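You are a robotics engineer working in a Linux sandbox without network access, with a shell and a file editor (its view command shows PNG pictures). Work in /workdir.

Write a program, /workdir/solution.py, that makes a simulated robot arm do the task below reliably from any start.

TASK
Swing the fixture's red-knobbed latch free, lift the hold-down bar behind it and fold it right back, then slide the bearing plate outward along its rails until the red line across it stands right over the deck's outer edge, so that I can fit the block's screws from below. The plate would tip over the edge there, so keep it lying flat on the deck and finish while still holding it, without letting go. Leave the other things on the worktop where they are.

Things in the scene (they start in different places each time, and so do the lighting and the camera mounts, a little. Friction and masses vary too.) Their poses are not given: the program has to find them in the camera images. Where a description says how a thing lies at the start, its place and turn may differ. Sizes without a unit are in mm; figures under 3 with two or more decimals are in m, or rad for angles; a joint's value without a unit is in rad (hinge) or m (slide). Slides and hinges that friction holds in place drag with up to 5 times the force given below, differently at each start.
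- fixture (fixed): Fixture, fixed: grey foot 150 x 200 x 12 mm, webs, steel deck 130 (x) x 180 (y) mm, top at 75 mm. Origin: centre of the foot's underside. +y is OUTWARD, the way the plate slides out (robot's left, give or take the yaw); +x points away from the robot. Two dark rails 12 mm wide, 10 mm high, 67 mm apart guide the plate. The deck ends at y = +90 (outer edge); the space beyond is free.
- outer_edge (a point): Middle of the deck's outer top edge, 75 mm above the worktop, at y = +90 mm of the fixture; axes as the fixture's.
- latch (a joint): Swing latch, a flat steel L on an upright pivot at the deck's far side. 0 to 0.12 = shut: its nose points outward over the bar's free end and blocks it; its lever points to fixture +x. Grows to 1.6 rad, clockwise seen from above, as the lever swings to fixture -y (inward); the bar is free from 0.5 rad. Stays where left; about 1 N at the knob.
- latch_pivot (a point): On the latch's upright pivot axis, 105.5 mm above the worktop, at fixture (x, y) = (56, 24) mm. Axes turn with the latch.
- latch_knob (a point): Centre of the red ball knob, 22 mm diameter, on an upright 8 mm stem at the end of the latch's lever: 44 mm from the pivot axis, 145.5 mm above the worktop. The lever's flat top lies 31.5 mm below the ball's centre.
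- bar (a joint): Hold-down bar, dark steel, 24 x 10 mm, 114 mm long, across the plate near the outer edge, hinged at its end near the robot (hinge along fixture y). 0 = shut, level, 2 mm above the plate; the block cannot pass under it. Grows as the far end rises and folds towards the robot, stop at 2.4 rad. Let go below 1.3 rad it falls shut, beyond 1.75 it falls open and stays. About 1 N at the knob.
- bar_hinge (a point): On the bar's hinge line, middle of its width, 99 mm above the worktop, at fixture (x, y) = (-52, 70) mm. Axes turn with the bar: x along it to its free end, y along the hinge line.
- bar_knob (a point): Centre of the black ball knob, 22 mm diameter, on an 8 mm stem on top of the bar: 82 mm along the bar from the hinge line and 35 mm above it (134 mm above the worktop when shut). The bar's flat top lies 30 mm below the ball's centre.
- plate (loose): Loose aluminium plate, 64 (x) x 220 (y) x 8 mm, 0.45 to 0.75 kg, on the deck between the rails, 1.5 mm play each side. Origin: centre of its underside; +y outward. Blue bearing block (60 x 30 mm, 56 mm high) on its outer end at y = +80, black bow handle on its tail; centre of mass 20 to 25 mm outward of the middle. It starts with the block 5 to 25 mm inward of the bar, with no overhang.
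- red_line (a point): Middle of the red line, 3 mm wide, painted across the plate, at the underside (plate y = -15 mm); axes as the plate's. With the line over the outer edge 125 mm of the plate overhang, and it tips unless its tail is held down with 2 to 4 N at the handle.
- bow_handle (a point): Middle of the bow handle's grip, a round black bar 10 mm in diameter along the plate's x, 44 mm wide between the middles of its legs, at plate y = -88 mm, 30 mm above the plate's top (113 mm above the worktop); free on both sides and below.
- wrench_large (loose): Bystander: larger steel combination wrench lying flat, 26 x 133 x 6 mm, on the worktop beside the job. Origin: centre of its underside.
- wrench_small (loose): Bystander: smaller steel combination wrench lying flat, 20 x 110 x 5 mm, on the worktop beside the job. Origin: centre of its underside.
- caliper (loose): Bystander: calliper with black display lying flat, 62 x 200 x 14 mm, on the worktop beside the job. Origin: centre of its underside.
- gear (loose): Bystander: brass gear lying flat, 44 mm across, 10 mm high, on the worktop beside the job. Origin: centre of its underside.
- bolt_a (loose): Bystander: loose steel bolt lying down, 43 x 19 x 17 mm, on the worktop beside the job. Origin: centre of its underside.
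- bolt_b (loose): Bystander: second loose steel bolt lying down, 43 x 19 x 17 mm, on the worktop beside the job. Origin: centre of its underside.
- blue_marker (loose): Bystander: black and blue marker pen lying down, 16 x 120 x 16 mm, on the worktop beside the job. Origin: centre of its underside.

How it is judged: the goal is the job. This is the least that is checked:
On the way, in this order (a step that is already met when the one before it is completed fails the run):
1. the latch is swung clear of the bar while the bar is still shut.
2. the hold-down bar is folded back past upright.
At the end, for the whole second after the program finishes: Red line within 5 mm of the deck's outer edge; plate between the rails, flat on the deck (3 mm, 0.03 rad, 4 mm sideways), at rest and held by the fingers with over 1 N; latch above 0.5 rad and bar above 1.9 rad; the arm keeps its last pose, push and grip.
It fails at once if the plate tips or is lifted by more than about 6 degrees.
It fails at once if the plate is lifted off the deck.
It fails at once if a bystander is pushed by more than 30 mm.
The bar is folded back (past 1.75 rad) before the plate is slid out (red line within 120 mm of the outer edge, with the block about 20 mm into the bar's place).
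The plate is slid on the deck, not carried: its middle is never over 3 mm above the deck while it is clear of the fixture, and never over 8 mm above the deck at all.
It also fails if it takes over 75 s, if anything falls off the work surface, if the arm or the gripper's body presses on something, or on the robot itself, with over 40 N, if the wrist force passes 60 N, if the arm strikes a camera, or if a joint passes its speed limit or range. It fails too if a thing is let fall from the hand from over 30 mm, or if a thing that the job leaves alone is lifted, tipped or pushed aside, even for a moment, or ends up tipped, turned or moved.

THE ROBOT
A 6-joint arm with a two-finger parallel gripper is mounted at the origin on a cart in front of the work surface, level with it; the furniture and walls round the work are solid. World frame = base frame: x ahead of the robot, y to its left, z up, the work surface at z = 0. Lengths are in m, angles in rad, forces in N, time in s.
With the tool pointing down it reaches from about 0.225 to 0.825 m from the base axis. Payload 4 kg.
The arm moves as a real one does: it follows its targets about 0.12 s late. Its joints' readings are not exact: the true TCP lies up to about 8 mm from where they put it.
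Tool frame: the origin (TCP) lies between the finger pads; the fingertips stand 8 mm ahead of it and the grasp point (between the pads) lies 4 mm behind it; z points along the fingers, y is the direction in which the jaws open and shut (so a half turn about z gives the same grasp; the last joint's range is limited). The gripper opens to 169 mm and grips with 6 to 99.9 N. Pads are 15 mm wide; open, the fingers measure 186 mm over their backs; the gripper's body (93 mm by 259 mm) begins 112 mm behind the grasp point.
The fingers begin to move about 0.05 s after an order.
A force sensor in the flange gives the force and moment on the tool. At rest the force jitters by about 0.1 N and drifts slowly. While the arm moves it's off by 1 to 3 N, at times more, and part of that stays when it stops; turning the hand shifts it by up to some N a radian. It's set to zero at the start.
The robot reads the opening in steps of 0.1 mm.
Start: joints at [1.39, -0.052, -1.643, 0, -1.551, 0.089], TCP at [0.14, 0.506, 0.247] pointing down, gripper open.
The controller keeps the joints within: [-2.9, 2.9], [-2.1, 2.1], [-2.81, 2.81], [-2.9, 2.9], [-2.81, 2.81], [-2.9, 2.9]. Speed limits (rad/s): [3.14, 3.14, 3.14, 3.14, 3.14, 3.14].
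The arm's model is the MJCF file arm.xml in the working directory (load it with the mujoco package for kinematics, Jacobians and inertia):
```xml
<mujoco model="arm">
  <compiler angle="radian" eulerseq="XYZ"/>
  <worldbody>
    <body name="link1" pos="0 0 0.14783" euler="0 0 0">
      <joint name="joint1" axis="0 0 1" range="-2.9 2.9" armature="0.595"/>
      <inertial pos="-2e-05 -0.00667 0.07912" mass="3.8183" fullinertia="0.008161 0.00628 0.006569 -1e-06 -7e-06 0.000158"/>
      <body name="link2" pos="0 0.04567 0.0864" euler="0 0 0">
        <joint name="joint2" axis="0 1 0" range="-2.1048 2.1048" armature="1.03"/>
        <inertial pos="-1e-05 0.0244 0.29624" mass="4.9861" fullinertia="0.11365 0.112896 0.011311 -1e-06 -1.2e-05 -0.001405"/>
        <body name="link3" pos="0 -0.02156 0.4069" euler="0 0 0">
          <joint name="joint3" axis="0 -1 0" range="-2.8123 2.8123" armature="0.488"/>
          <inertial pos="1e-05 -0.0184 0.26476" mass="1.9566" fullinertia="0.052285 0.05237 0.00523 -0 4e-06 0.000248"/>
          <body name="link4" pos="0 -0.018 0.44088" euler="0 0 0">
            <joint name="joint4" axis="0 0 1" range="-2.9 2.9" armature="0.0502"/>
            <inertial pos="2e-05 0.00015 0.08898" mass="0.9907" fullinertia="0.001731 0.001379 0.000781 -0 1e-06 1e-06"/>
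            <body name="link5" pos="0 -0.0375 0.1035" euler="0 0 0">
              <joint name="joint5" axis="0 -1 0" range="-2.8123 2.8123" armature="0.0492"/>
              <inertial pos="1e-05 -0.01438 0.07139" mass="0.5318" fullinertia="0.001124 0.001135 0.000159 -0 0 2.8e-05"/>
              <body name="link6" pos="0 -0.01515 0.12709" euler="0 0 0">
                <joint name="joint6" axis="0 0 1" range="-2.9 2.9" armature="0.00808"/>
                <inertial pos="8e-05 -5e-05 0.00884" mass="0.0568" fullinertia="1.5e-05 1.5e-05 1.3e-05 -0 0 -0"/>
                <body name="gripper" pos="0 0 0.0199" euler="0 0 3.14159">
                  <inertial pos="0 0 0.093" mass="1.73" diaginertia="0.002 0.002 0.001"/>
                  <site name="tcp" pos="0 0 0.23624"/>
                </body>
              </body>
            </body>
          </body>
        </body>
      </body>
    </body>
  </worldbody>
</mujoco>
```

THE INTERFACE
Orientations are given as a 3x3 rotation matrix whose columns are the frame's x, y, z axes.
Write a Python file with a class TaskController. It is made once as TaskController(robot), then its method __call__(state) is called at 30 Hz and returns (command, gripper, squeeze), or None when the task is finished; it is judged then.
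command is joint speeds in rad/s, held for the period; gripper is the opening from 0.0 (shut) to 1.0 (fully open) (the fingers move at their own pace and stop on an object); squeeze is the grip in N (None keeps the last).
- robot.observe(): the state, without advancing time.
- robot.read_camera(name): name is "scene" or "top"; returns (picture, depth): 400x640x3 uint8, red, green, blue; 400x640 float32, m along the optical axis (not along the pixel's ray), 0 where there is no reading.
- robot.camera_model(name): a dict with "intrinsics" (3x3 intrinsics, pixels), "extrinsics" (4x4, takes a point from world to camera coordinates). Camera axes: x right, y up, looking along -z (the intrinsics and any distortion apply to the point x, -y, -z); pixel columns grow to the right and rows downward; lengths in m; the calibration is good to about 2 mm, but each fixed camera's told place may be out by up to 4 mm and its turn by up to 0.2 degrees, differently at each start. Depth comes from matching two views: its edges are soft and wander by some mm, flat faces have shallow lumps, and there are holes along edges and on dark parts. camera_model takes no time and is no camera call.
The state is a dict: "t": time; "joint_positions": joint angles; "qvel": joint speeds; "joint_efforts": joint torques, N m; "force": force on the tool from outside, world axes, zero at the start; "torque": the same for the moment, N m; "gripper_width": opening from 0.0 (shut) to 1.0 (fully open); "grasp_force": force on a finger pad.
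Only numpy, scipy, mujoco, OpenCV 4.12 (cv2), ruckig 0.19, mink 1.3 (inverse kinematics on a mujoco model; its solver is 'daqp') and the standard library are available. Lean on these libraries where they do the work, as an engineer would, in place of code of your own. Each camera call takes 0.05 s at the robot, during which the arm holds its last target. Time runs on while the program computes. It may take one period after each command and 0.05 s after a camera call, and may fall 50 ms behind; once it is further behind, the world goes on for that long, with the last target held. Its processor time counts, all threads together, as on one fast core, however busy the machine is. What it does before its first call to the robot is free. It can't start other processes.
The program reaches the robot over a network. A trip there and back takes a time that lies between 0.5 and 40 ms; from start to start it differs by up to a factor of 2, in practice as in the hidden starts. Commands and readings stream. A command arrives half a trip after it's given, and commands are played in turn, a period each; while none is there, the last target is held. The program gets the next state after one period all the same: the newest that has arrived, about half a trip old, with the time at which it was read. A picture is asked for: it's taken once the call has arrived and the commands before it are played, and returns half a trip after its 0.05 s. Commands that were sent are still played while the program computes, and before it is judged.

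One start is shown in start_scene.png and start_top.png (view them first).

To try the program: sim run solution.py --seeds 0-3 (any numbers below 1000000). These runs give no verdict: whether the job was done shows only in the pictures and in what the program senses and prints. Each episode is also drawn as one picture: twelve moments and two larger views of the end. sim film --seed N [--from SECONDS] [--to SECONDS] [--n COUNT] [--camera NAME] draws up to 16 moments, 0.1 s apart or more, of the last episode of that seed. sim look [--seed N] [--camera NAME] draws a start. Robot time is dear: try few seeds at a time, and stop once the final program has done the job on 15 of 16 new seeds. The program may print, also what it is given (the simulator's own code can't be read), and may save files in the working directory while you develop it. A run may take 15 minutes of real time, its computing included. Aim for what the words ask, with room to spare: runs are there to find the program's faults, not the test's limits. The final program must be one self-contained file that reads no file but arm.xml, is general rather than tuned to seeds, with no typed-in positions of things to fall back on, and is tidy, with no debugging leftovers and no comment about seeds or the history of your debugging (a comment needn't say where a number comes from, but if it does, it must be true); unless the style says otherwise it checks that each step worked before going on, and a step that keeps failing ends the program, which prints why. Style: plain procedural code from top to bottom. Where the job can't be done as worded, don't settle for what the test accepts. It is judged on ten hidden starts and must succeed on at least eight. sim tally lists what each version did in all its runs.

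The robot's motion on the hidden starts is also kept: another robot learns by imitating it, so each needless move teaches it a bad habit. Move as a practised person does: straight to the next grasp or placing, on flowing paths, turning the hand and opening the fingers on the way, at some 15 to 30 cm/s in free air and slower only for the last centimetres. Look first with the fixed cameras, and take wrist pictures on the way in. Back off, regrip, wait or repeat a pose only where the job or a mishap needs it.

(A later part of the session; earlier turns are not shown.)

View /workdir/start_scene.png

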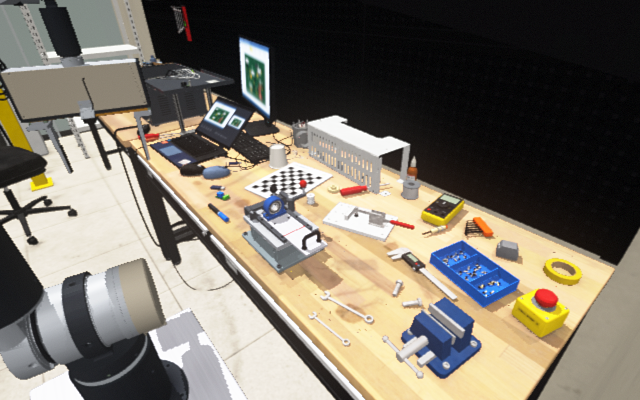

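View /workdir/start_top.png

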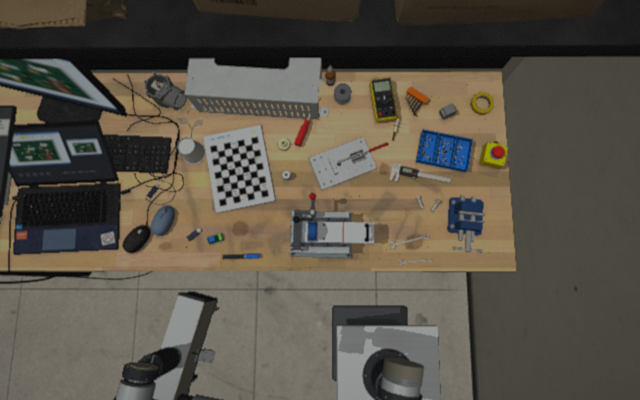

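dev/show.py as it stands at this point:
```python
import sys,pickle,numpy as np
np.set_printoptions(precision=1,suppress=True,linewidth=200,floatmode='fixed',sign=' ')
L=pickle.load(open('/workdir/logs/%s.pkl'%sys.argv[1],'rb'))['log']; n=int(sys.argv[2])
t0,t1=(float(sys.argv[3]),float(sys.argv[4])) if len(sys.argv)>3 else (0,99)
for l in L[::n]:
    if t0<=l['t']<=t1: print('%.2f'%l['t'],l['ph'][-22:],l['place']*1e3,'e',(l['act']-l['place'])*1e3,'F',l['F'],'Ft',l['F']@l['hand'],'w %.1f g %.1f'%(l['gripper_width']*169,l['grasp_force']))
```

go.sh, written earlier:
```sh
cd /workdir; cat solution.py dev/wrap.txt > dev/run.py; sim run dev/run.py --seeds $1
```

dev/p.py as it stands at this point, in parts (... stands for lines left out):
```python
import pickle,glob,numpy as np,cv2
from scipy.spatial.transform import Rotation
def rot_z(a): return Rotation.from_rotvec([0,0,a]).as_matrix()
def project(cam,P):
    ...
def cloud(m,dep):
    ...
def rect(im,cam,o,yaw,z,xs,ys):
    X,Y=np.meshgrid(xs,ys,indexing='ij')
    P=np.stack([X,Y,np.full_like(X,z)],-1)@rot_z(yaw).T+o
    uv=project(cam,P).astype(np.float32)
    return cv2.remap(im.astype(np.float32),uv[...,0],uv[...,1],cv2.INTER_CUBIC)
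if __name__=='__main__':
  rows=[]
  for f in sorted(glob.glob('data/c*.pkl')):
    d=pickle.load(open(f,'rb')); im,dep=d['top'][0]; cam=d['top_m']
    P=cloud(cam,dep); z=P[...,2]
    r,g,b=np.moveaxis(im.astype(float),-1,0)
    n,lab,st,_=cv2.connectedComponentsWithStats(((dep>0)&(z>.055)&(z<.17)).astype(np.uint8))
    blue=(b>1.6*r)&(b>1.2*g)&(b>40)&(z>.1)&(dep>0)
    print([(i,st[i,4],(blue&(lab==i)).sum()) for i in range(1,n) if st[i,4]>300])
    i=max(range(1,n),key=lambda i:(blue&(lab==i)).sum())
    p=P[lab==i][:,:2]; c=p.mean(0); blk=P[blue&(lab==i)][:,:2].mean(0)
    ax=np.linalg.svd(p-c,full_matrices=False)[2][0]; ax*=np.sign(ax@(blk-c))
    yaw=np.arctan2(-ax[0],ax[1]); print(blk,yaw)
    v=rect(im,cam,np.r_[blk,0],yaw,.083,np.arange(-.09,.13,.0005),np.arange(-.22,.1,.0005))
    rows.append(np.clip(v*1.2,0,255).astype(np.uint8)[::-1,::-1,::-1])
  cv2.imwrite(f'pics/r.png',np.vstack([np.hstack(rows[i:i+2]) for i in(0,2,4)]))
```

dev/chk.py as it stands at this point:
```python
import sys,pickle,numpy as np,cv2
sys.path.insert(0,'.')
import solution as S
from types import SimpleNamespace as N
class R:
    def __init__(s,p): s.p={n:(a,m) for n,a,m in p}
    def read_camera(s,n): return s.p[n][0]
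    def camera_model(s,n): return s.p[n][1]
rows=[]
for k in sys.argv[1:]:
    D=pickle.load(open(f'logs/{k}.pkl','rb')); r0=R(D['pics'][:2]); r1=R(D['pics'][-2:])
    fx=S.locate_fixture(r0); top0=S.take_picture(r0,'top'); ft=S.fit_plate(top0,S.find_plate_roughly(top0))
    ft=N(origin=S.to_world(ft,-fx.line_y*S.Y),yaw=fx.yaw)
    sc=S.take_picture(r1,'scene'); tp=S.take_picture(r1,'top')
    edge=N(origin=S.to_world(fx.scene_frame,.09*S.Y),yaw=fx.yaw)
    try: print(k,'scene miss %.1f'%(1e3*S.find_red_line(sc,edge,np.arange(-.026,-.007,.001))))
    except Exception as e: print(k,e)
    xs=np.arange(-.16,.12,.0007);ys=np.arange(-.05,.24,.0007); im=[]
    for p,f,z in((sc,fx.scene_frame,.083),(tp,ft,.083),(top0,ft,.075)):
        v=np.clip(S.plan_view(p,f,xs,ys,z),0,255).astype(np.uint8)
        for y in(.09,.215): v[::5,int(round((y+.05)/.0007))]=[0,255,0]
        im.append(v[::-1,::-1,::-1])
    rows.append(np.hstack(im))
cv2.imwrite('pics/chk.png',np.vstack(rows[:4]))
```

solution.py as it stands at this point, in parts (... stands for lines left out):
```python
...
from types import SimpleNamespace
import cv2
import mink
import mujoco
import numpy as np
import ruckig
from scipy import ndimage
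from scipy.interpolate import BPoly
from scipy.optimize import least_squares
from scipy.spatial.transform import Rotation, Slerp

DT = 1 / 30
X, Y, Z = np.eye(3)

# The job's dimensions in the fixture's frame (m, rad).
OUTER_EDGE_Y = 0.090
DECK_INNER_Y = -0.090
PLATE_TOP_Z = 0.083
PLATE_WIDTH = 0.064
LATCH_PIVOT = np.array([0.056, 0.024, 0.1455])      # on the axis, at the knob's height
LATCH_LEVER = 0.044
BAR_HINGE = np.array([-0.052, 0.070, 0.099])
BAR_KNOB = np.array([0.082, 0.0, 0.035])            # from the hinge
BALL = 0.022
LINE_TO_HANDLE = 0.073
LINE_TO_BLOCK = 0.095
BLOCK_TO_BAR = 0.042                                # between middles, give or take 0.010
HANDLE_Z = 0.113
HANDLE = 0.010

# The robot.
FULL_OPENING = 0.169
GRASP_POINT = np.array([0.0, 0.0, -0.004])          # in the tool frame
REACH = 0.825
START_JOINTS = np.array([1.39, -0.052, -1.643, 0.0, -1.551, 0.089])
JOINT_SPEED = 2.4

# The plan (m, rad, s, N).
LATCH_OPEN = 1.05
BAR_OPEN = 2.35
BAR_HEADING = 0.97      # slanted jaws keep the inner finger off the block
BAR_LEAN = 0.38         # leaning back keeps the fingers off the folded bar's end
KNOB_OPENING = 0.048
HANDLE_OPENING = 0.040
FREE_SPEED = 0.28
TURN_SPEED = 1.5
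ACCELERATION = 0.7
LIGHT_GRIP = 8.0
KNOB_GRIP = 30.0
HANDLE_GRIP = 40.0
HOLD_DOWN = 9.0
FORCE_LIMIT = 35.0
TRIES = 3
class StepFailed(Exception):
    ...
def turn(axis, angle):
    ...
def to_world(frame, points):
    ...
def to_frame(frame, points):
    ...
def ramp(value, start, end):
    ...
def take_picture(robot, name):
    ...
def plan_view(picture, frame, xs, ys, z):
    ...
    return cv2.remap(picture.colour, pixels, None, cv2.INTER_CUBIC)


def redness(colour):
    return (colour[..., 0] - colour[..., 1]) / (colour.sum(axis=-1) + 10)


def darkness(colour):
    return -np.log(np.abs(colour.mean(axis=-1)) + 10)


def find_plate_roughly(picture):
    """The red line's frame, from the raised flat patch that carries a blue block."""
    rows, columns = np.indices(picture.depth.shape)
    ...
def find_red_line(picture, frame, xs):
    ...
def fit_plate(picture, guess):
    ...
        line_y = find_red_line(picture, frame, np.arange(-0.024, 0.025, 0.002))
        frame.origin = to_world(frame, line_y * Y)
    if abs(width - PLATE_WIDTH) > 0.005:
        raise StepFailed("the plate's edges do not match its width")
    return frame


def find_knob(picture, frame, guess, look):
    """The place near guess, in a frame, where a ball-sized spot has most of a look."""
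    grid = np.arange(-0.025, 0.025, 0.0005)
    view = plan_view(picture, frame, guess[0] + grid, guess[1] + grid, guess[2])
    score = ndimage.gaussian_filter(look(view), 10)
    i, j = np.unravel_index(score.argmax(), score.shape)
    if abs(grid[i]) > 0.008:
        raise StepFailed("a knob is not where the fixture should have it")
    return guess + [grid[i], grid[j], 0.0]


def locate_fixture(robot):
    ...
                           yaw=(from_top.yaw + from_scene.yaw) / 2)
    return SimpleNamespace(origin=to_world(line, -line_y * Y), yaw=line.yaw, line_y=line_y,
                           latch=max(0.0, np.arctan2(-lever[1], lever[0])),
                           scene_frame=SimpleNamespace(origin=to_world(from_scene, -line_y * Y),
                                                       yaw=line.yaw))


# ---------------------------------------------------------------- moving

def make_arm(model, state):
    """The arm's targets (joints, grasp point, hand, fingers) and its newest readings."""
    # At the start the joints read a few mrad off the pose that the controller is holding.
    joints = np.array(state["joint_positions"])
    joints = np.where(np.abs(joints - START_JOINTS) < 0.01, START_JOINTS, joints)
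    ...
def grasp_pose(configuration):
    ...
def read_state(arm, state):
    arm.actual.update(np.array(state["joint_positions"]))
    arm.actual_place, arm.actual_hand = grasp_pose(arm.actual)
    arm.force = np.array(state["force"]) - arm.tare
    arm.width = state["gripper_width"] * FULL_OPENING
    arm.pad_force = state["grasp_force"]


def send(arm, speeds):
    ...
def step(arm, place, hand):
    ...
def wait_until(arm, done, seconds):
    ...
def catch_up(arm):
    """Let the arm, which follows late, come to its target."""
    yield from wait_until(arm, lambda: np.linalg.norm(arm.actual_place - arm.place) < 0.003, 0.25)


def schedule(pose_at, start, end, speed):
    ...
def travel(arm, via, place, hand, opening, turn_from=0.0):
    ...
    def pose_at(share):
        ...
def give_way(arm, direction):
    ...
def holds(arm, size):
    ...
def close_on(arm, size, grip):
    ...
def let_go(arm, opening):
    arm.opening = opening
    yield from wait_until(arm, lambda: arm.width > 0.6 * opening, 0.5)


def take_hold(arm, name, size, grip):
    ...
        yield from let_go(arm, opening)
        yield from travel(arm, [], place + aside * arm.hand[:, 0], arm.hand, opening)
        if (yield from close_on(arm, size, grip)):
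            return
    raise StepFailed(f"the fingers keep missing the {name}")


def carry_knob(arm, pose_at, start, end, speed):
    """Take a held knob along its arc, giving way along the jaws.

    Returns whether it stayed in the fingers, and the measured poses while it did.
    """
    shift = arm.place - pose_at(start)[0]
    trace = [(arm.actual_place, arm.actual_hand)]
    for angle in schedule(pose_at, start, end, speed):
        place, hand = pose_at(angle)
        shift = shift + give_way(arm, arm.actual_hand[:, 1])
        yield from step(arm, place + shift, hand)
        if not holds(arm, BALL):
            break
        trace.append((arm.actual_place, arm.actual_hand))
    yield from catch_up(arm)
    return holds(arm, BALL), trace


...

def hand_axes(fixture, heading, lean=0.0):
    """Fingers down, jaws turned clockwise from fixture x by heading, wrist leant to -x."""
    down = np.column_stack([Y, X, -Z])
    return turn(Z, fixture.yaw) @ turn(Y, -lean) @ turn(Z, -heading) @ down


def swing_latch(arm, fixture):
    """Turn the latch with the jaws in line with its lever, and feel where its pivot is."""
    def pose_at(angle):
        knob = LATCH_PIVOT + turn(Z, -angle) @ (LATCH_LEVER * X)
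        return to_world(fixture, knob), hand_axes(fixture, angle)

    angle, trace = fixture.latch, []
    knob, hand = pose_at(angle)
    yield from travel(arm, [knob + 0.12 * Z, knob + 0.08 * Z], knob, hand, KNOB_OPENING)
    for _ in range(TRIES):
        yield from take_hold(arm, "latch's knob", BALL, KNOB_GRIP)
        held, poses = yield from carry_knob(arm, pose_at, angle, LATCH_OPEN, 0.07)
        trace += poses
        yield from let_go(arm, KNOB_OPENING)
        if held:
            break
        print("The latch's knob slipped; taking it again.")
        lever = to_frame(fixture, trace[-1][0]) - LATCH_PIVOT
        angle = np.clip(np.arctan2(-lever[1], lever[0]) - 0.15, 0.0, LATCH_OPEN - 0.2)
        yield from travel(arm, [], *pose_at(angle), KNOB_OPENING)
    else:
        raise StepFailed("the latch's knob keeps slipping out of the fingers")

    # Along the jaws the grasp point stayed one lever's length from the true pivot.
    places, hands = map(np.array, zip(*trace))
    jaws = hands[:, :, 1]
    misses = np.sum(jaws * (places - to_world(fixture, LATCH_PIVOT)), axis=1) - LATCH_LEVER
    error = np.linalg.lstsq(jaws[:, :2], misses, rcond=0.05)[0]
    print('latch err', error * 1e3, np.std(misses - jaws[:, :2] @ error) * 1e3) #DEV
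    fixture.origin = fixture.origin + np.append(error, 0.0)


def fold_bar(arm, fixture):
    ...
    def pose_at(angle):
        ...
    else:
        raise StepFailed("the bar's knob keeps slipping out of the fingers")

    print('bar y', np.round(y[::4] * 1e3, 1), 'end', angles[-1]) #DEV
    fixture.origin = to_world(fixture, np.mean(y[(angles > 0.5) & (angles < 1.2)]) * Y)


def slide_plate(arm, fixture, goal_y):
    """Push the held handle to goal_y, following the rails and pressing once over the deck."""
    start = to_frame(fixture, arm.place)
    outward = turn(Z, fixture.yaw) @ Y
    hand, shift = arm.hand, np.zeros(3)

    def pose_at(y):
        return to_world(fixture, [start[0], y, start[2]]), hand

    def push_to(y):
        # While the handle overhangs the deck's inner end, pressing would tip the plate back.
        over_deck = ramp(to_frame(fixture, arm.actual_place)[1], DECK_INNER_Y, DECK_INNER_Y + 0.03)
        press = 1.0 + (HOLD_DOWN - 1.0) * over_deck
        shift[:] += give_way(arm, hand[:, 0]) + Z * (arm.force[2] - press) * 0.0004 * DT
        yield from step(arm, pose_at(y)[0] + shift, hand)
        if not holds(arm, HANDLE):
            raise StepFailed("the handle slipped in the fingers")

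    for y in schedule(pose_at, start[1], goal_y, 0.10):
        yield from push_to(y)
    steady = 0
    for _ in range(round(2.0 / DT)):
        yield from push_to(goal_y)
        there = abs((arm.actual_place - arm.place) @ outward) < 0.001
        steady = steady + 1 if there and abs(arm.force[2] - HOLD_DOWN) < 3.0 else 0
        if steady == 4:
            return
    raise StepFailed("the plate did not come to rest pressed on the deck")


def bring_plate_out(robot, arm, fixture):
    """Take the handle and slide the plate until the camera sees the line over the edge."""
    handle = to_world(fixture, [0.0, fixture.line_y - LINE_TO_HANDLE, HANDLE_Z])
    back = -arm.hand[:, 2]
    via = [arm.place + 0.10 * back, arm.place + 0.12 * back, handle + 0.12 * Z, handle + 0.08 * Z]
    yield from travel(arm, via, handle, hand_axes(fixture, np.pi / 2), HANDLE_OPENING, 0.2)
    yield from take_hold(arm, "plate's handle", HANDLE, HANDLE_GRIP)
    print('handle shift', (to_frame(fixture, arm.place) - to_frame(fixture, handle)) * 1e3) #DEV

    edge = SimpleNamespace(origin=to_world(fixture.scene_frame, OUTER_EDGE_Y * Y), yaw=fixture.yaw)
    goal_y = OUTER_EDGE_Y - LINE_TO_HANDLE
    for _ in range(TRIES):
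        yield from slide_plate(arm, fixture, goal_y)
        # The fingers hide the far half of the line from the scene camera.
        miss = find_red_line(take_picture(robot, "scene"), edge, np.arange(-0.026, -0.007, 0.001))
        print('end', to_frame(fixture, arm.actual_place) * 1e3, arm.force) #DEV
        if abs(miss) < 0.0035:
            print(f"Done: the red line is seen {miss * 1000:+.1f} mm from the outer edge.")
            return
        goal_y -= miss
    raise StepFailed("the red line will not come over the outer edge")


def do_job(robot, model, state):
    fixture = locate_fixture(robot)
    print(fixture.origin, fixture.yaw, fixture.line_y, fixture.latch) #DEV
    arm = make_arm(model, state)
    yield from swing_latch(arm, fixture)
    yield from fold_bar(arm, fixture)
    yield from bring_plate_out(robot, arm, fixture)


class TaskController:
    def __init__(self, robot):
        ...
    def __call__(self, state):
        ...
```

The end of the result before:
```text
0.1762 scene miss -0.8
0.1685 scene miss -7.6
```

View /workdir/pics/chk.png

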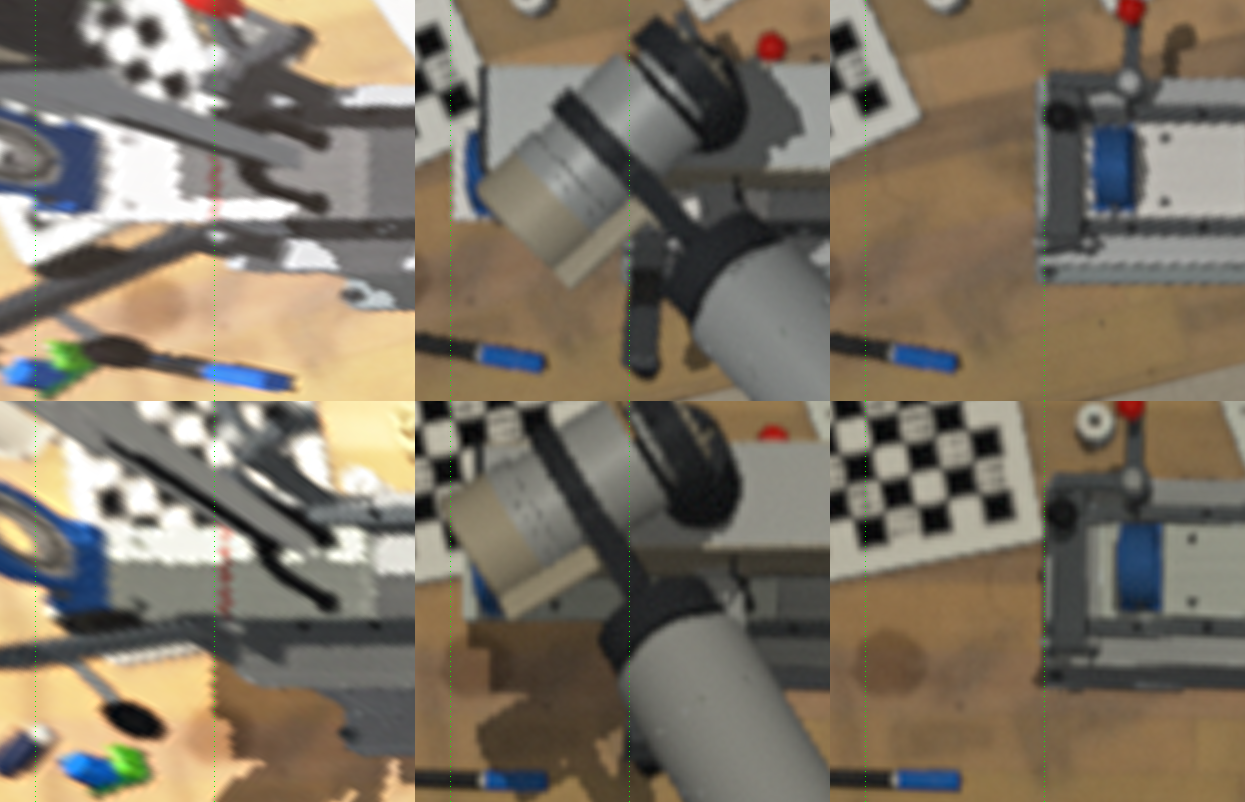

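```bash
cd /workdir; cat > dev/ycmp.py <<'E'
import sys,pickle,glob,numpy as np,cv2
sys.path.insert(0,'.')
import solution as S
from scipy import ndimage as ni
from types import SimpleNamespace as N
np.set_printoptions(precision=1,suppress=True)
class R:
    def __init__(s,p): s.p={n:(a,m) for n,a,m in p}
    def read_camera(s,n): return s.p[n][0]
    def camera_model(s,n): return s.p[n][1]
def edge(p,f,xs,y,z,sign,span=.006):
    ys=y+np.arange(-.02,.02,.00025); v=S.plan_view(p,f,xs,ys,z)[...,2].mean(0)
    g=sign*ni.gaussian_filter1d(v,4,order=1); g[abs(ys-y)>span]=-1e9
    return (ys[g.argmax()]-y)*1e3
rows=[]
def starts():
    for f in sorted(glob.glob('data/c*.pkl')):
        d=pickle.load(open(f,'rb')); yield f,R([(n,d[n][0],d[n+'_m']) for n in('top','scene')])
for f,r in starts():
    fx=S.locate_fixture(r); top=S.take_picture(r,'top'); ft=S.fit_plate(top,S.find_plate_roughly(top))
    ft=N(origin=S.to_world(ft,-fx.line_y*S.Y),yaw=fx.yaw)
    g=np.arange(-.02,.02,.00025); v=S.plan_view(top,ft,.056+g,.024+g,.114).mean(-1)
    sc=ni.gaussian_filter(v,10)-ni.gaussian_filter(v,20); sc[np.hypot(*np.meshgrid(g,g))>.006]=-1e9
    i,j=np.unravel_index(sc.argmax(),sc.shape)
    xs=np.r_[np.arange(-.062,-.048,.001),np.arange(.048,.062,.001)]
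    print(f,'cap',np.array([g[i],g[j]])*1e3,'inner %.1f'%edge(top,ft,xs,-.09,.075,1),'outer %.1f'%edge(top,ft,np.arange(-.03,.02,.001),.09,.075,-1),
      'bar %.1f %.1f'%(edge(top,ft,np.arange(-.03,.01,.001),.058,.104,-1),edge(top,ft,np.arange(-.03,.01,.001),.082,.104,1)),
      'tail %.1f'%edge(top,ft,np.arange(-.025,.025,.001),fx.line_y-.095,.083,1),
      'scene inner %.1f'%edge(S.take_picture(r,'scene'),fx.scene_frame,np.arange(-.062,-.048,.001),-.09,.075,1),
      'scene tail %.1f'%edge(S.take_picture(r,'scene'),fx.scene_frame,np.arange(-.025,.025,.001),fx.line_y-.095,.083,1))
    v=S.plan_view(top,ft,np.arange(-.07,.08,.0004),np.arange(-.0,.11,.0004),.11)
    rows.append(np.clip(v*1.5,0,255).astype(np.uint8)[::-1,::-1,::-1])
cv2.imwrite('pics/r.png',np.vstack([np.hstack(rows[:3]),np.hstack(rows[3:6])]))
E
python dev/ycmp.py
```

View /workdir/pics/r.png

```text
data/c0_897.pkl cap [1.3 2.5] inner -1.7 outer 5.5 bar 0.3 2.5 tail -0.2 scene inner 1.5 scene tail -0.7
data/c1_895.pkl cap [0.3 1. ] inner 1.3 outer -0.2 bar -1.7 -0.7 tail -0.2 scene inner -1.5 scene tail -2.0
data/c2_896.pkl cap [0.3 3.5] inner 4.0 outer 5.0 bar -6.0 3.8 tail -1.0 scene inner 2.8 scene tail -2.2
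data/c3_894.pkl cap [0.5 4.5] inner 3.8 outer 5.3 bar 0.5 3.3 tail -0.5 scene inner 3.0 scene tail -2.2
data/c4_932.pkl cap [-0.2  3.8] inner 4.3 outer 3.5 bar -0.7 2.0 tail 0.5 scene inner 2.0 scene tail -1.5
data/c5_935.pkl cap [ 0.5 -0.5] inner 0.0 outer -0.5 bar -1.0 -0.5 tail 0.5 scene inner -1.7 scene tail -1.0
```

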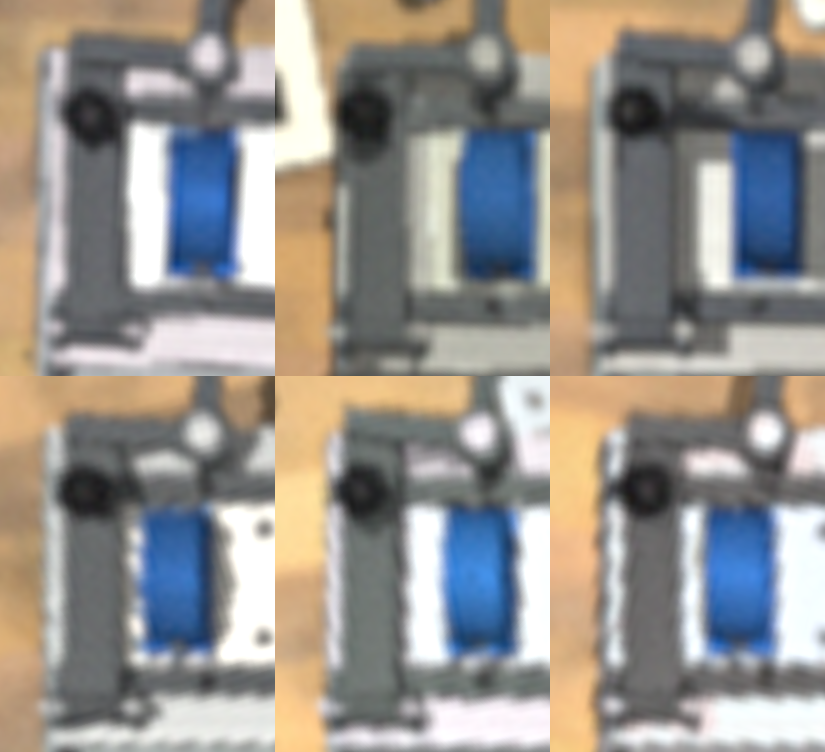

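```bash
cd /workdir; python - <<'E'
s=open('solution.py').read()
def rep(a,b):
    global s
    assert s.count(a)==1,a
    s=s.replace(a,b)
def between(a,b,new):
    global s
    i=s.index(a); j=s.index(b,i); s=s[:i]+new+s[j:]
between('def find_knob','# ---------------------------------------------------------------- moving','''def find_spot(picture, frame, guess, look, size, span):
    """The place within span of guess, in a frame, where a round spot has most of a look."""
    grid = np.arange(-0.04, 0.04, 0.0005)
    view = look(plan_view(picture, frame, guess[0] + grid, guess[1] + grid, guess[2]))
    blur = size / 4 / 0.0005
    score = ndimage.gaussian_filter(view, blur) - ndimage.gaussian_filter(view, 2 * blur)
    score[(np.abs(grid)[:, None] > 0.006) | (np.abs(grid)[None, :] > span)] = -np.inf
    i, j = np.unravel_index(score.argmax(), score.shape)
    return guess + [grid[i], grid[j], 0.0]


def find_deck_end(picture, frame, xs, end_y):
    """How far along y the bright deck's end lies from end_y, seen over the strips xs."""
    offsets = np.arange(-0.02, 0.02, 0.00025)
    profile = plan_view(picture, frame, xs, end_y + offsets, DECK_TOP_Z)[..., 2].mean(axis=0)
    fall = -np.sign(end_y) * ndimage.gaussian_filter1d(profile, 4, order=1)
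    near = np.abs(offsets) < 0.007
    return offsets[near][fall[near].argmax()]


def find_line_y(top, line):
    """The red line's y in the fixture: first from the bar's knob, then from sharper marks."""
    guess = (BAR_HINGE + BAR_KNOB) * [1, 0, 1] + (LINE_TO_BLOCK + BLOCK_TO_BAR) * Y
    line_y = BAR_HINGE[1] - find_spot(top, line, guess, darkness, BALL, 0.018)[1]
    rough = moved(line, -line_y)
    beside_rails = np.arange(0.048, 0.062, 0.001)
    return line_y - np.median([
        find_spot(top, rough, PIVOT_CAP, brightness, 0.010, 0.007)[1] - PIVOT_CAP[1],
        find_deck_end(top, rough, np.append(-beside_rails, beside_rails), DECK_INNER_Y),
        find_deck_end(top, rough, np.arange(-0.03, 0.02, 0.001), OUTER_EDGE_Y)])


def locate_fixture(robot):
    """The fixture's frame, with the latch's angle and the red line's y in it."""
    top, scene = take_picture(robot, "top"), take_picture(robot, "scene")
    from_top = fit_plate(top, find_plate_roughly(top))
    from_scene = fit_plate(scene, from_top)
    line_y = find_line_y(top, from_top)
    knob = find_spot(top, moved(from_top, -line_y), LATCH_PIVOT + LATCH_LEVER * X,
                     redness, BALL, 0.012)
    lever = knob - LATCH_PIVOT

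    # Each camera's mounting error is its own, so their mean is better than either.
    fixture = moved(SimpleNamespace(origin=(from_top.origin + from_scene.origin) / 2,
                                    yaw=(from_top.yaw + from_scene.yaw) / 2), -line_y)
    fixture.line_y = line_y
    fixture.latch = np.clip(np.arctan2(-lever[1], lever[0]), 0.0, LATCH_SHUT)
    fixture.edge_in_scene = moved(from_scene, OUTER_EDGE_Y - line_y)
    return fixture


''')
rep('''def ramp(''','''def moved(frame, y):
    """A new frame, y further along this one's y axis."""
    return SimpleNamespace(origin=to_world(frame, y * Y), yaw=frame.yaw)


def ramp(''')
rep('''def darkness(colour):
    return -np.log(np.abs(colour.mean(axis=-1)) + 10)''','''def brightness(colour):
    return colour.mean(axis=-1)


def darkness(colour):
    return -np.log(np.abs(brightness(colour)) + 10)''')
rep('PLATE_TOP_Z = 0.083','DECK_TOP_Z = 0.075\nPLATE_TOP_Z = 0.083')
rep('LATCH_LEVER = 0.044\n','PIVOT_CAP = np.array([0.056, 0.024, 0.114])         # the bright head of the pivot\nLATCH_LEVER = 0.044\nLATCH_SHUT = 0.12\n')
rep("JOINT_SPEED = 2.4\n","JOINT_SPEED = 2.4\nLAG = 0.16                                          # from a command to the reading that shows it\n")
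rep('''    arm.force = np.array''','''    arm.still = np.abs(state["qvel"]).max() < 0.03
    arm.force = np.array''')
rep('''    yield from wait_until(arm, lambda: np.linalg.norm(arm.actual_place - arm.place) < 0.003, 0.25)''','''    yield from wait_until(
        arm, lambda: arm.still or np.linalg.norm(arm.actual_place - arm.place) < 0.003, 0.25)''')
between('def slide_plate','def bring_plate_out','''def slide_plate(arm, fixture, goal_y):
    """Push the held handle to goal_y, following the rails and pressing once over the deck."""
    start = to_frame(fixture, arm.actual_place)
    outward = turn(Z, fixture.yaw) @ Y
    hand, shift = arm.hand, arm.place - arm.actual_place

    def pose_at(y):
        return to_world(fixture, [start[0], y, start[2]]), hand

    due_y, steady = start[1], 0
    for y in [*schedule(pose_at, start[1], goal_y, 0.10), *[goal_y] * round(2.5 / DT)]:
        actual_y = to_frame(fixture, arm.actual_place)[1]
        # The arm is springy, so its target has to lead by as much as friction holds it back.
        shift = shift + outward * (due_y - actual_y) * 2.5 * DT
        due_y += (y - due_y) * DT / LAG
        # While the handle overhangs the deck's inner end, pressing would tip the plate back.
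        press = 2.0 + (HOLD_DOWN - 2.0) * ramp(actual_y, DECK_INNER_Y, DECK_INNER_Y + 0.03)
        shift = shift + Z * (arm.force[2] - press) * 0.0004 * DT + give_way(arm, hand[:, 0])
        yield from step(arm, pose_at(y)[0] + shift, hand)
        if not holds(arm, HANDLE):
            raise StepFailed("the handle slipped in the fingers")
        there = abs(actual_y - goal_y) < 0.0012 and abs(arm.force[2] - HOLD_DOWN) < 3.0
        steady = steady + 1 if there and arm.still else 0
        if steady == 3:
            return
    raise StepFailed("the plate did not come to rest at its place, pressed on the deck")


''')
rep('''    edge = SimpleNamespace(origin=to_world(fixture.scene_frame, OUTER_EDGE_Y * Y), yaw=fixture.yaw)
''','')
rep('''find_red_line(take_picture(robot, "scene"), edge, np.arange(-0.026, -0.007, 0.001))''','''find_red_line(take_picture(robot, "scene"), fixture.edge_in_scene,
                             np.arange(-0.026, -0.007, 0.001))''')
open('solution.py','w').write(s)
E
sed -i 's/fx.scene_frame/S.moved(fx.edge_in_scene,-.09)/g' dev/ycmp.py dev/chk.py; python dev/ycmp.py; python dev/chk.py 0.1762 0.1685; bash dev/go.sh 2-5
```

```text
data/c0_897.pkl cap [1.3 0. ] inner -4.2 outer 3.0 bar -2.2 0.0 tail -0.2 scene inner -1.0 scene tail -0.7
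data/c1_895.pkl cap [0.3 0.5] inner 0.8 outer -0.7 bar -2.2 -1.2 tail -0.2 scene inner -2.5 scene tail -2.0
data/c2_896.pkl cap [ 0.5 -0.5] inner 0.0 outer 1.0 bar -3.0 -0.2 tail -1.0 scene inner -1.5 scene tail -2.2
data/c3_894.pkl cap [0.5 0.5] inner -0.2 outer 1.3 bar -3.5 -0.7 tail -0.5 scene inner -1.2 scene tail -2.2
data/c4_932.pkl cap [-0.2 -0.2] inner 0.3 outer -0.5 bar -4.7 -2.0 tail 0.5 scene inner -1.7 scene tail -1.5
data/c5_935.pkl cap [0.5 0. ] inner 0.5 outer 0.0 bar -0.5 0.0 tail 0.5 scene inner -1.2 scene tail -1.0
0.1762 scene miss -4.8
0.1685 scene miss -8.2
seed 2: ran (16.0 s, 0.12 s of it while the program computed)
  peaks (forces smoothed over 0.04 s; joint_speed as a share of its limit): {'wrist_N': 12.81, 'joint_speed': 0.55}
  printed:
    [0.49960772 0.20765504 0.        ] -0.012677565350949455 -0.07550000000000005 0.11315098159048376
    latch err [ 3.7741061  -7.68400534] 0.027250206950975967
    bar shift [ 0.11051825 -0.02620946  0.37500274]
    bar y [-0.  -0.  -0.  -0.2 -0.2  0.   0.4  0.6  0.9  1.1  1.4  1.8  2.1  2.4
      2.7  2.8] end 2.329646242744248
    handle shift [ 0.24618677 -0.07528445  0.50523326]
    end [  0.91395434  16.13942536 113.56408753] [-0.04956324 -8.83069251  8.51396544]
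    Done: the red line is seen -0.8 mm from the outer edge.
    log 0.1821
seed 3: ran (15.78 s, 0.1 s of it while the program computed)
  peaks (forces smoothed over 0.04 s; joint_speed as a share of its limit): {'wrist_N': 14.52, 'joint_speed': 0.55}
  printed:
    [0.43406457 0.17158437 0.        ] 0.04571693423030211 -0.06850000000000006 0.09169615625986226
    latch err [ 4.9324305  -3.04989862] 0.022356041127658793
    bar shift [0.02942536 0.08915532 0.31788481]
    bar y [ 0.1  0.1  0.2 -0.  -0.1  0.1  0.6  1.   1.2  1.5  1.9  2.3  2.6  3.
      3.3  3.4] end 2.3354543529906544
    handle shift [ 0.24067839 -0.39387431  0.45775743]
    end [  1.10646953  16.22124239 113.75262937] [  2.7934214  -10.11054539   9.80857775]
    Done: the red line is seen -2.0 mm from the outer edge.
    log 0.1747
seed 4: ran (16.04 s, 0.12 s of it while the program computed)
  peaks (forces smoothed over 0.04 s; joint_speed as a share of its limit): {'wrist_N': 16.09, 'joint_speed': 0.55}
  printed:
    [0.51261684 0.21305261 0.        ] -0.21128511757293839 -0.07000000000000006 0.12
    latch err [ 7.58658654 -7.21939112] 0.01701186681216181
    bar shift [0.08153188 0.13464217 0.29778486]
    bar y [ 0.2  0.2  0.2 -0.  -0.2 -0.   0.4  0.6  0.8  0.9  1.2  1.5  1.9  2.2
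      2.3  2.5] end 2.3336698404594487
    handle shift [0.19917159 0.00359471 0.43885249]
    end [  1.83676209  16.19832577 113.722435  ] [ -2.32860616 -10.93813948   9.31440191]
    Done: the red line is seen -1.5 mm from the outer edge.
    log 0.1728
seed 5: ran (15.52 s, 0.11 s of it while the program computed)
  peaks (forces smoothed over 0.04 s; joint_speed as a share of its limit): {'wrist_N': 15.35, 'joint_speed': 0.58}
  printed:
    [0.4588031  0.22954679 0.        ] 0.2179672040548608 -0.06000000000000006 0.058074159562953136
    latch err [ 4.78953986 -4.79605762] 0.029327998077579208
    bar shift [0.06566093 0.01430253 0.36831674]
    bar y [0.  0.  0.  0.1 0.2 0.3 0.5 0.7 0.9 1.1 1.4 1.7 2.1 2.3 2.5 2.6] end 2.328713991441942
    handle shift [ 0.2255104  -0.43148763  0.49226603]
    end [  0.49193941  16.18525923 113.66811015] [  5.09499635 -11.56174896   9.49328479]
    Done: the red line is seen -1.0 mm from the outer edge.
    log 0.1730
seed 2 drawn, picture: /workdir/pics/film_13_2.png
seed 3 drawn, picture: /workdir/pics/film_13_3.png
seed 4 drawn, picture: /workdir/pics/film_13_4.png
seed 5 drawn, picture: /workdir/pics/film_13_5.png
4 run
```

```bash
cd /workdir; cat > dev/plot.py <<'E'
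import sys,pickle,numpy as np,cv2
rows=[]
for k in sys.argv[1:]:
    L=pickle.load(open(f'logs/{k}.pkl','rb'))['log']; t=np.array([l['t'] for l in L])
    im=np.full((300,1500,3),255,np.uint8); px=(t*95).astype(int)
    def pl(v,c,y0,sc): cv2.polylines(im,[np.c_[px,(y0-v*sc).astype(int)]],False,c,1,cv2.LINE_AA)
    for y in(60,110,160,290): cv2.line(im,(0,y),(1500,y),(210,)*3)
    for s in range(16): cv2.putText(im,str(s),(s*95,12),0,.4,(0,0,0))
    F=np.array([l['force'] for l in L]); A=np.array([l['act'] for l in L])
    for i,c in enumerate([(0,0,255),(0,160,0),(255,0,0)]): pl(F[:,i],c,110,5)
    pl(np.linalg.norm(np.gradient(A,axis=0),axis=1)*30,(0,0,0),290,300)
    pl(np.array([l['gripper_width'] for l in L])*169,(0,140,255),290,1.5)
    cv2.putText(im,k,(5,40),0,.5,(0,0,0)); rows.append(im)
cv2.imwrite('pics/plot.png',np.vstack(rows))
E
python dev/plot.py 0.1821 0.1747 0.1728 0.1730; python dev/chk.py 0.1821 0.1747 0.1728 0.1730; python dev/show.py 0.1730 2 13.2 15 | cut -c1-150
```

View /workdir/pics/plot.png

View /workdir/pics/chk.png

```text
0.1821 scene miss -0.6
0.1747 scene miss -1.8
0.1728 scene miss -1.5
0.1730 scene miss -0.7
13.21 e_out/slide_plate/step [ 459.8  243.1  112.7] e [  3.1 -13.9   0.9] F [ 6.1 -9.7  6.4] Ft [ 3.8 10.8 -6.4] w 8.9 g 40.0
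13.28 e_out/slide_plate/step [ 459.5  244.9  112.6] e [  2.7 -11.8   1.0] F [  6.5 -10.4   7.2] Ft [ 4.1 11.5 -7.2] w 8.9 g 40.0
13.34 e_out/slide_plate/step [ 459.3  245.8  112.6] e [ 2.2 -9.8  1.0] F [  6.0 -10.4   8.2] Ft [ 3.6 11.4 -8.2] w 8.9 g 40.0
13.41 e_out/slide_plate/step [ 459.3  246.1  112.6] e [ 1.8 -8.1  1.1] F [  5.3 -10.6   8.4] Ft [ 2.9 11.5 -8.4] w 8.9 g 40.0
13.47 e_out/slide_plate/step [ 459.2  246.3  112.6] e [ 1.6 -7.1  1.1] F [  5.4 -10.8   9.1] Ft [ 2.9 11.7 -9.1] w 8.9 g 40.0
13.54 e_out/slide_plate/step [ 459.2  246.5  112.6] e [ 1.5 -6.7  1.1] F [  5.0 -10.9   8.6] Ft [ 2.5 11.8 -8.6] w 8.9 g 40.0
13.61 e_out/slide_plate/step [ 459.1  246.7  112.6] e [ 1.5 -6.7  1.1] F [  5.2 -11.1   8.9] Ft [ 2.7 11.9 -8.9] w 8.9 g 40.0
13.68 e_out/slide_plate/step [ 459.1  246.9  112.6] e [ 1.6 -6.7  1.1] F [  5.1 -11.3   8.9] Ft [ 2.5 12.2 -8.9] w 8.9 g 40.0
13.74 e_out/slide_plate/step [ 459.0  247.2  112.6] e [ 1.6 -6.8  1.1] F [  5.1 -11.5   9.0] Ft [ 2.5 12.3 -9.0] w 8.9 g 40.0
13.81 e_out/slide_plate/step [ 459.0  247.5  112.6] e [ 1.6 -6.8  1.1] F [  5.5 -11.4   8.9] Ft [ 2.9 12.3 -8.9] w 8.9 g 40.0
13.88 e_out/slide_plate/step [ 458.9  247.7  112.6] e [ 1.6 -6.7  1.1] F [  5.0 -11.6   8.8] Ft [ 2.4 12.4 -8.8] w 8.9 g 40.0
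13.94 e_out/slide_plate/step [ 458.9  247.9  112.6] e [ 1.6 -6.7  1.1] F [  5.0 -11.3   9.1] Ft [ 2.4 12.1 -9.1] w 8.9 g 40.0
14.01 e_out/slide_plate/step [ 458.8  248.1  112.6] e [ 1.6 -6.6  1.1] F [  5.1 -11.3   9.7] Ft [ 2.6 12.2 -9.7] w 8.9 g 40.0
14.07  [ 458.8  248.1  112.6] e [ 1.5 -6.5  1.1] F [  5.1 -11.6   9.5] Ft [ 2.5 12.4 -9.5] w 8.9 g 40.0
```

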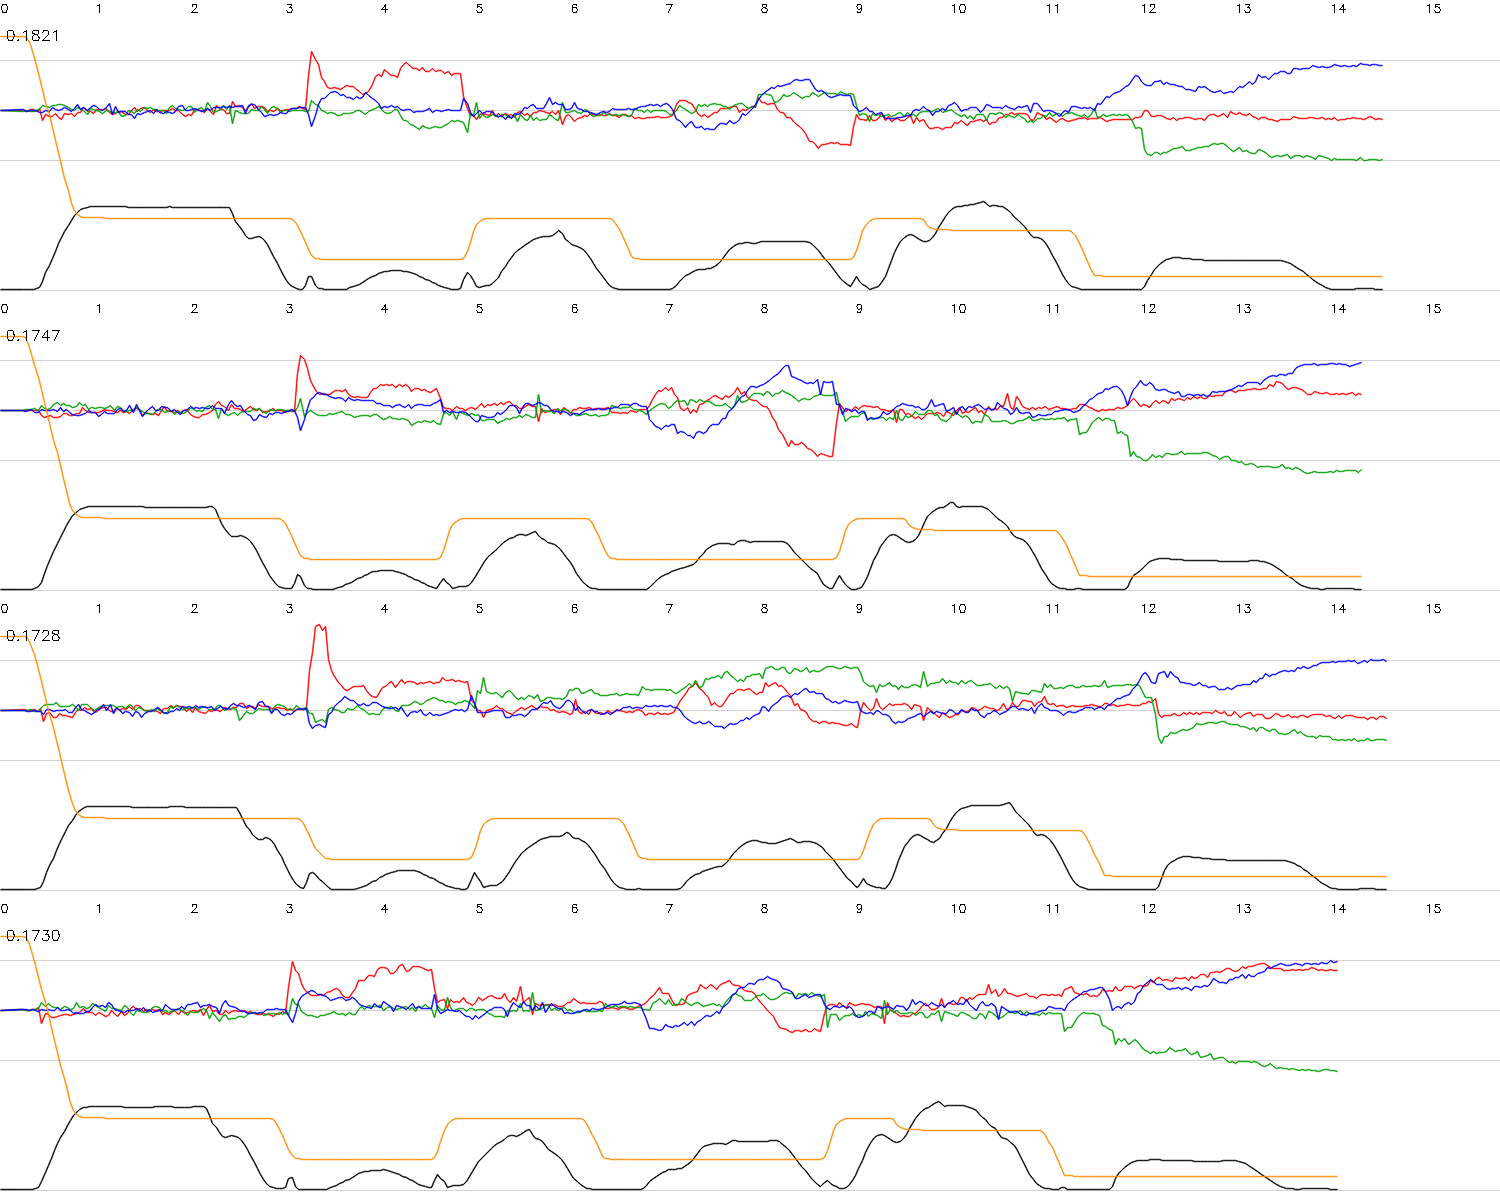

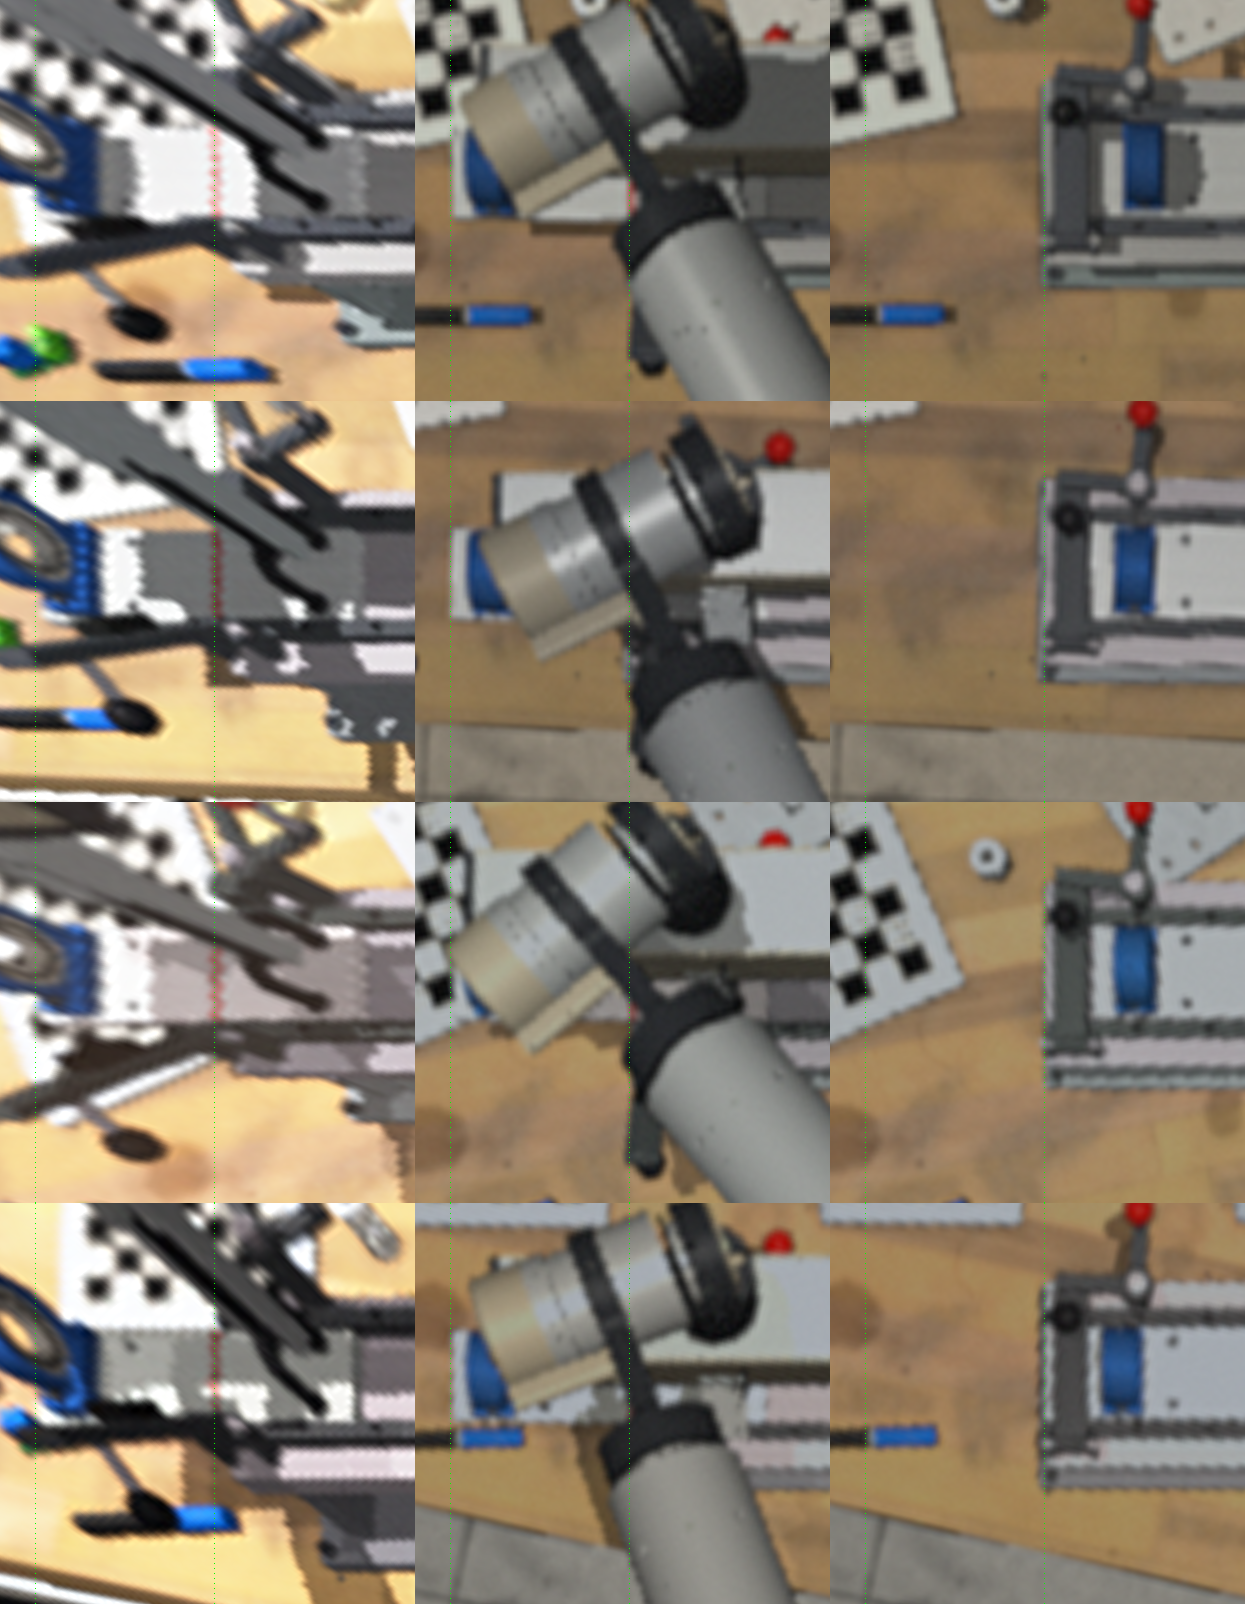

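```bash
cd /workdir; python - <<'E'
s=open('solution.py').read()
def rep(a,b):
    global s
    assert s.count(a)==1,a
    s=s.replace(a,b)
rep("LAG = 0.16                                          # from a command to the reading that shows it\n",
"LAG = 0.14                                          # from a command to its reading\nHAND_EYE = np.array([0.004, -0.0045, 0.0])          # a place as felt, less the same as seen\n")
rep("(due_y - actual_y) * 2.5 * DT","(due_y - actual_y) * 3.0 * DT")
rep("press) * 0.0004 * DT","press) * 0.0006 * DT")
rep("abs(actual_y - goal_y) < 0.0012","abs(actual_y - goal_y) < 0.001")
rep('''    fixture = moved(SimpleNamespace(origin=(from_top.origin + from_scene.origin) / 2,
                                    yaw=(from_top.yaw + from_scene.yaw) / 2), -line_y)
''','''    line = SimpleNamespace(origin=(from_top.origin + from_scene.origin) / 2 + HAND_EYE,
                           yaw=(from_top.yaw + from_scene.yaw) / 2)
    fixture = moved(line, -line_y)
''')
rep('''    fixture = locate_fixture(robot)
    print(fixture''','''    for tries_left in reversed(range(TRIES)):
        try:
            fixture = locate_fixture(robot)
            break
        except StepFailed:
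            if not tries_left:
                raise
    print(fixture''')
open('solution.py','w').write(s)
E
cat solution.py dev/wrap.txt > dev/fault.py; cat >> dev/fault.py <<'E'

HAND_EYE = HAND_EYE + [0, -0.013, 0]
_send = send
_n = {}
def send(arm, speeds):
    import sys
    f = sys._getframe(); names = []
    while f: names.append(f.f_code.co_name); f = f.f_back
    for who, at in (('swing_latch', 18), ('fold_bar', 17)):
        if 'carry_knob' in names and who in names:
            _n[who] = _n.get(who, 0) + 1
            if _n[who] == at: arm.opening = 0.03
    yield from _send(arm, speeds)
E
sim run dev/fault.py --seeds 6; bash dev/go.sh 7-8
```

```text
seed 6: ran (16.93 s, 0.1 s of it while the program computed)
  peaks (forces smoothed over 0.04 s; joint_speed as a share of its limit): {'wrist_N': 14.29, 'joint_speed': 0.59}
  printed:
    [0.43421414 0.18965311 0.        ] -0.029242396132098 -0.06350000000000006 0.022468128585824695
    Missed the latch's knob; trying again beside it.
    The latch's knob slipped; taking it again.
    latch err [-2.19992962 12.42487108] 0.7827937909469966
    bar shift [ 0.59007795 -0.61608295  0.30977567]
    The bar slipped and fell shut; taking it again.
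    bar shift [ 0.56791361 -0.5506834   0.48790129]
    Stopped: the bar slipped near upright, where it may have gone either way
    log 0.1452
seed 6 drawn, picture: /workdir/pics/film_14_6.png
1 run
seed 7: ran (15.31 s, 0.09 s of it while the program computed)
  peaks (forces smoothed over 0.04 s; joint_speed as a share of its limit): {'wrist_N': 14.09, 'joint_speed': 0.58}
  printed:
    [0.46853342 0.13942963 0.        ] -0.1388720588442141 -0.05875000000000004 0.0680764582579987
    latch err [-0.1552225   0.21624785] 0.014764481373694972
    bar shift [-0.03226138  0.23620249  0.30343104]
    bar y [ 0.3  0.3  0.3  0.1 -0.   0.1  0.5  0.8  1.   1.   1.4  1.6  1.9  2.2
      2.4  2.5] end 2.3299132219742242
    handle shift [-0.08363157 -0.51184419  0.48118098]
    end [2.68099226e-03 1.62225306e+01 1.13481505e+02] [ -0.56800108 -10.52889702   9.22970162]
    Done: the red line is seen -0.3 mm from the outer edge.
    log 0.1500
seed 8: ran (15.04 s, 0.09 s of it while the program computed)
  peaks (forces smoothed over 0.04 s; joint_speed as a share of its limit): {'wrist_N': 12.27, 'joint_speed': 0.58}
  printed:
    [0.45522925 0.29268912 0.        ] 0.14394682271909676 -0.06975000000000005 0.02272336084164028
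    latch err [ 0.42988241 -0.78884288] 0.01367241018381008
    bar shift [0.02278357 0.16621144 0.34921575]
    bar y [ 0.2  0.2  0.2  0.1 -0.   0.1  0.5  0.8  1.   1.1  1.4  1.8  2.1  2.4
      2.6  2.7] end 2.338034105673802
    handle shift [ 0.2237695  -0.07955353  0.45486   ]
    end [  0.75881878  16.35279012 113.44560826] [ 0.89920362 -8.52111917  9.26849945]
    Done: the red line is seen -1.3 mm from the outer edge.
    log 0.2123
seed 7 drawn, picture: /workdir/pics/film_16_7.png
seed 8 drawn, picture: /workdir/pics/film_16_8.png
2 run
```

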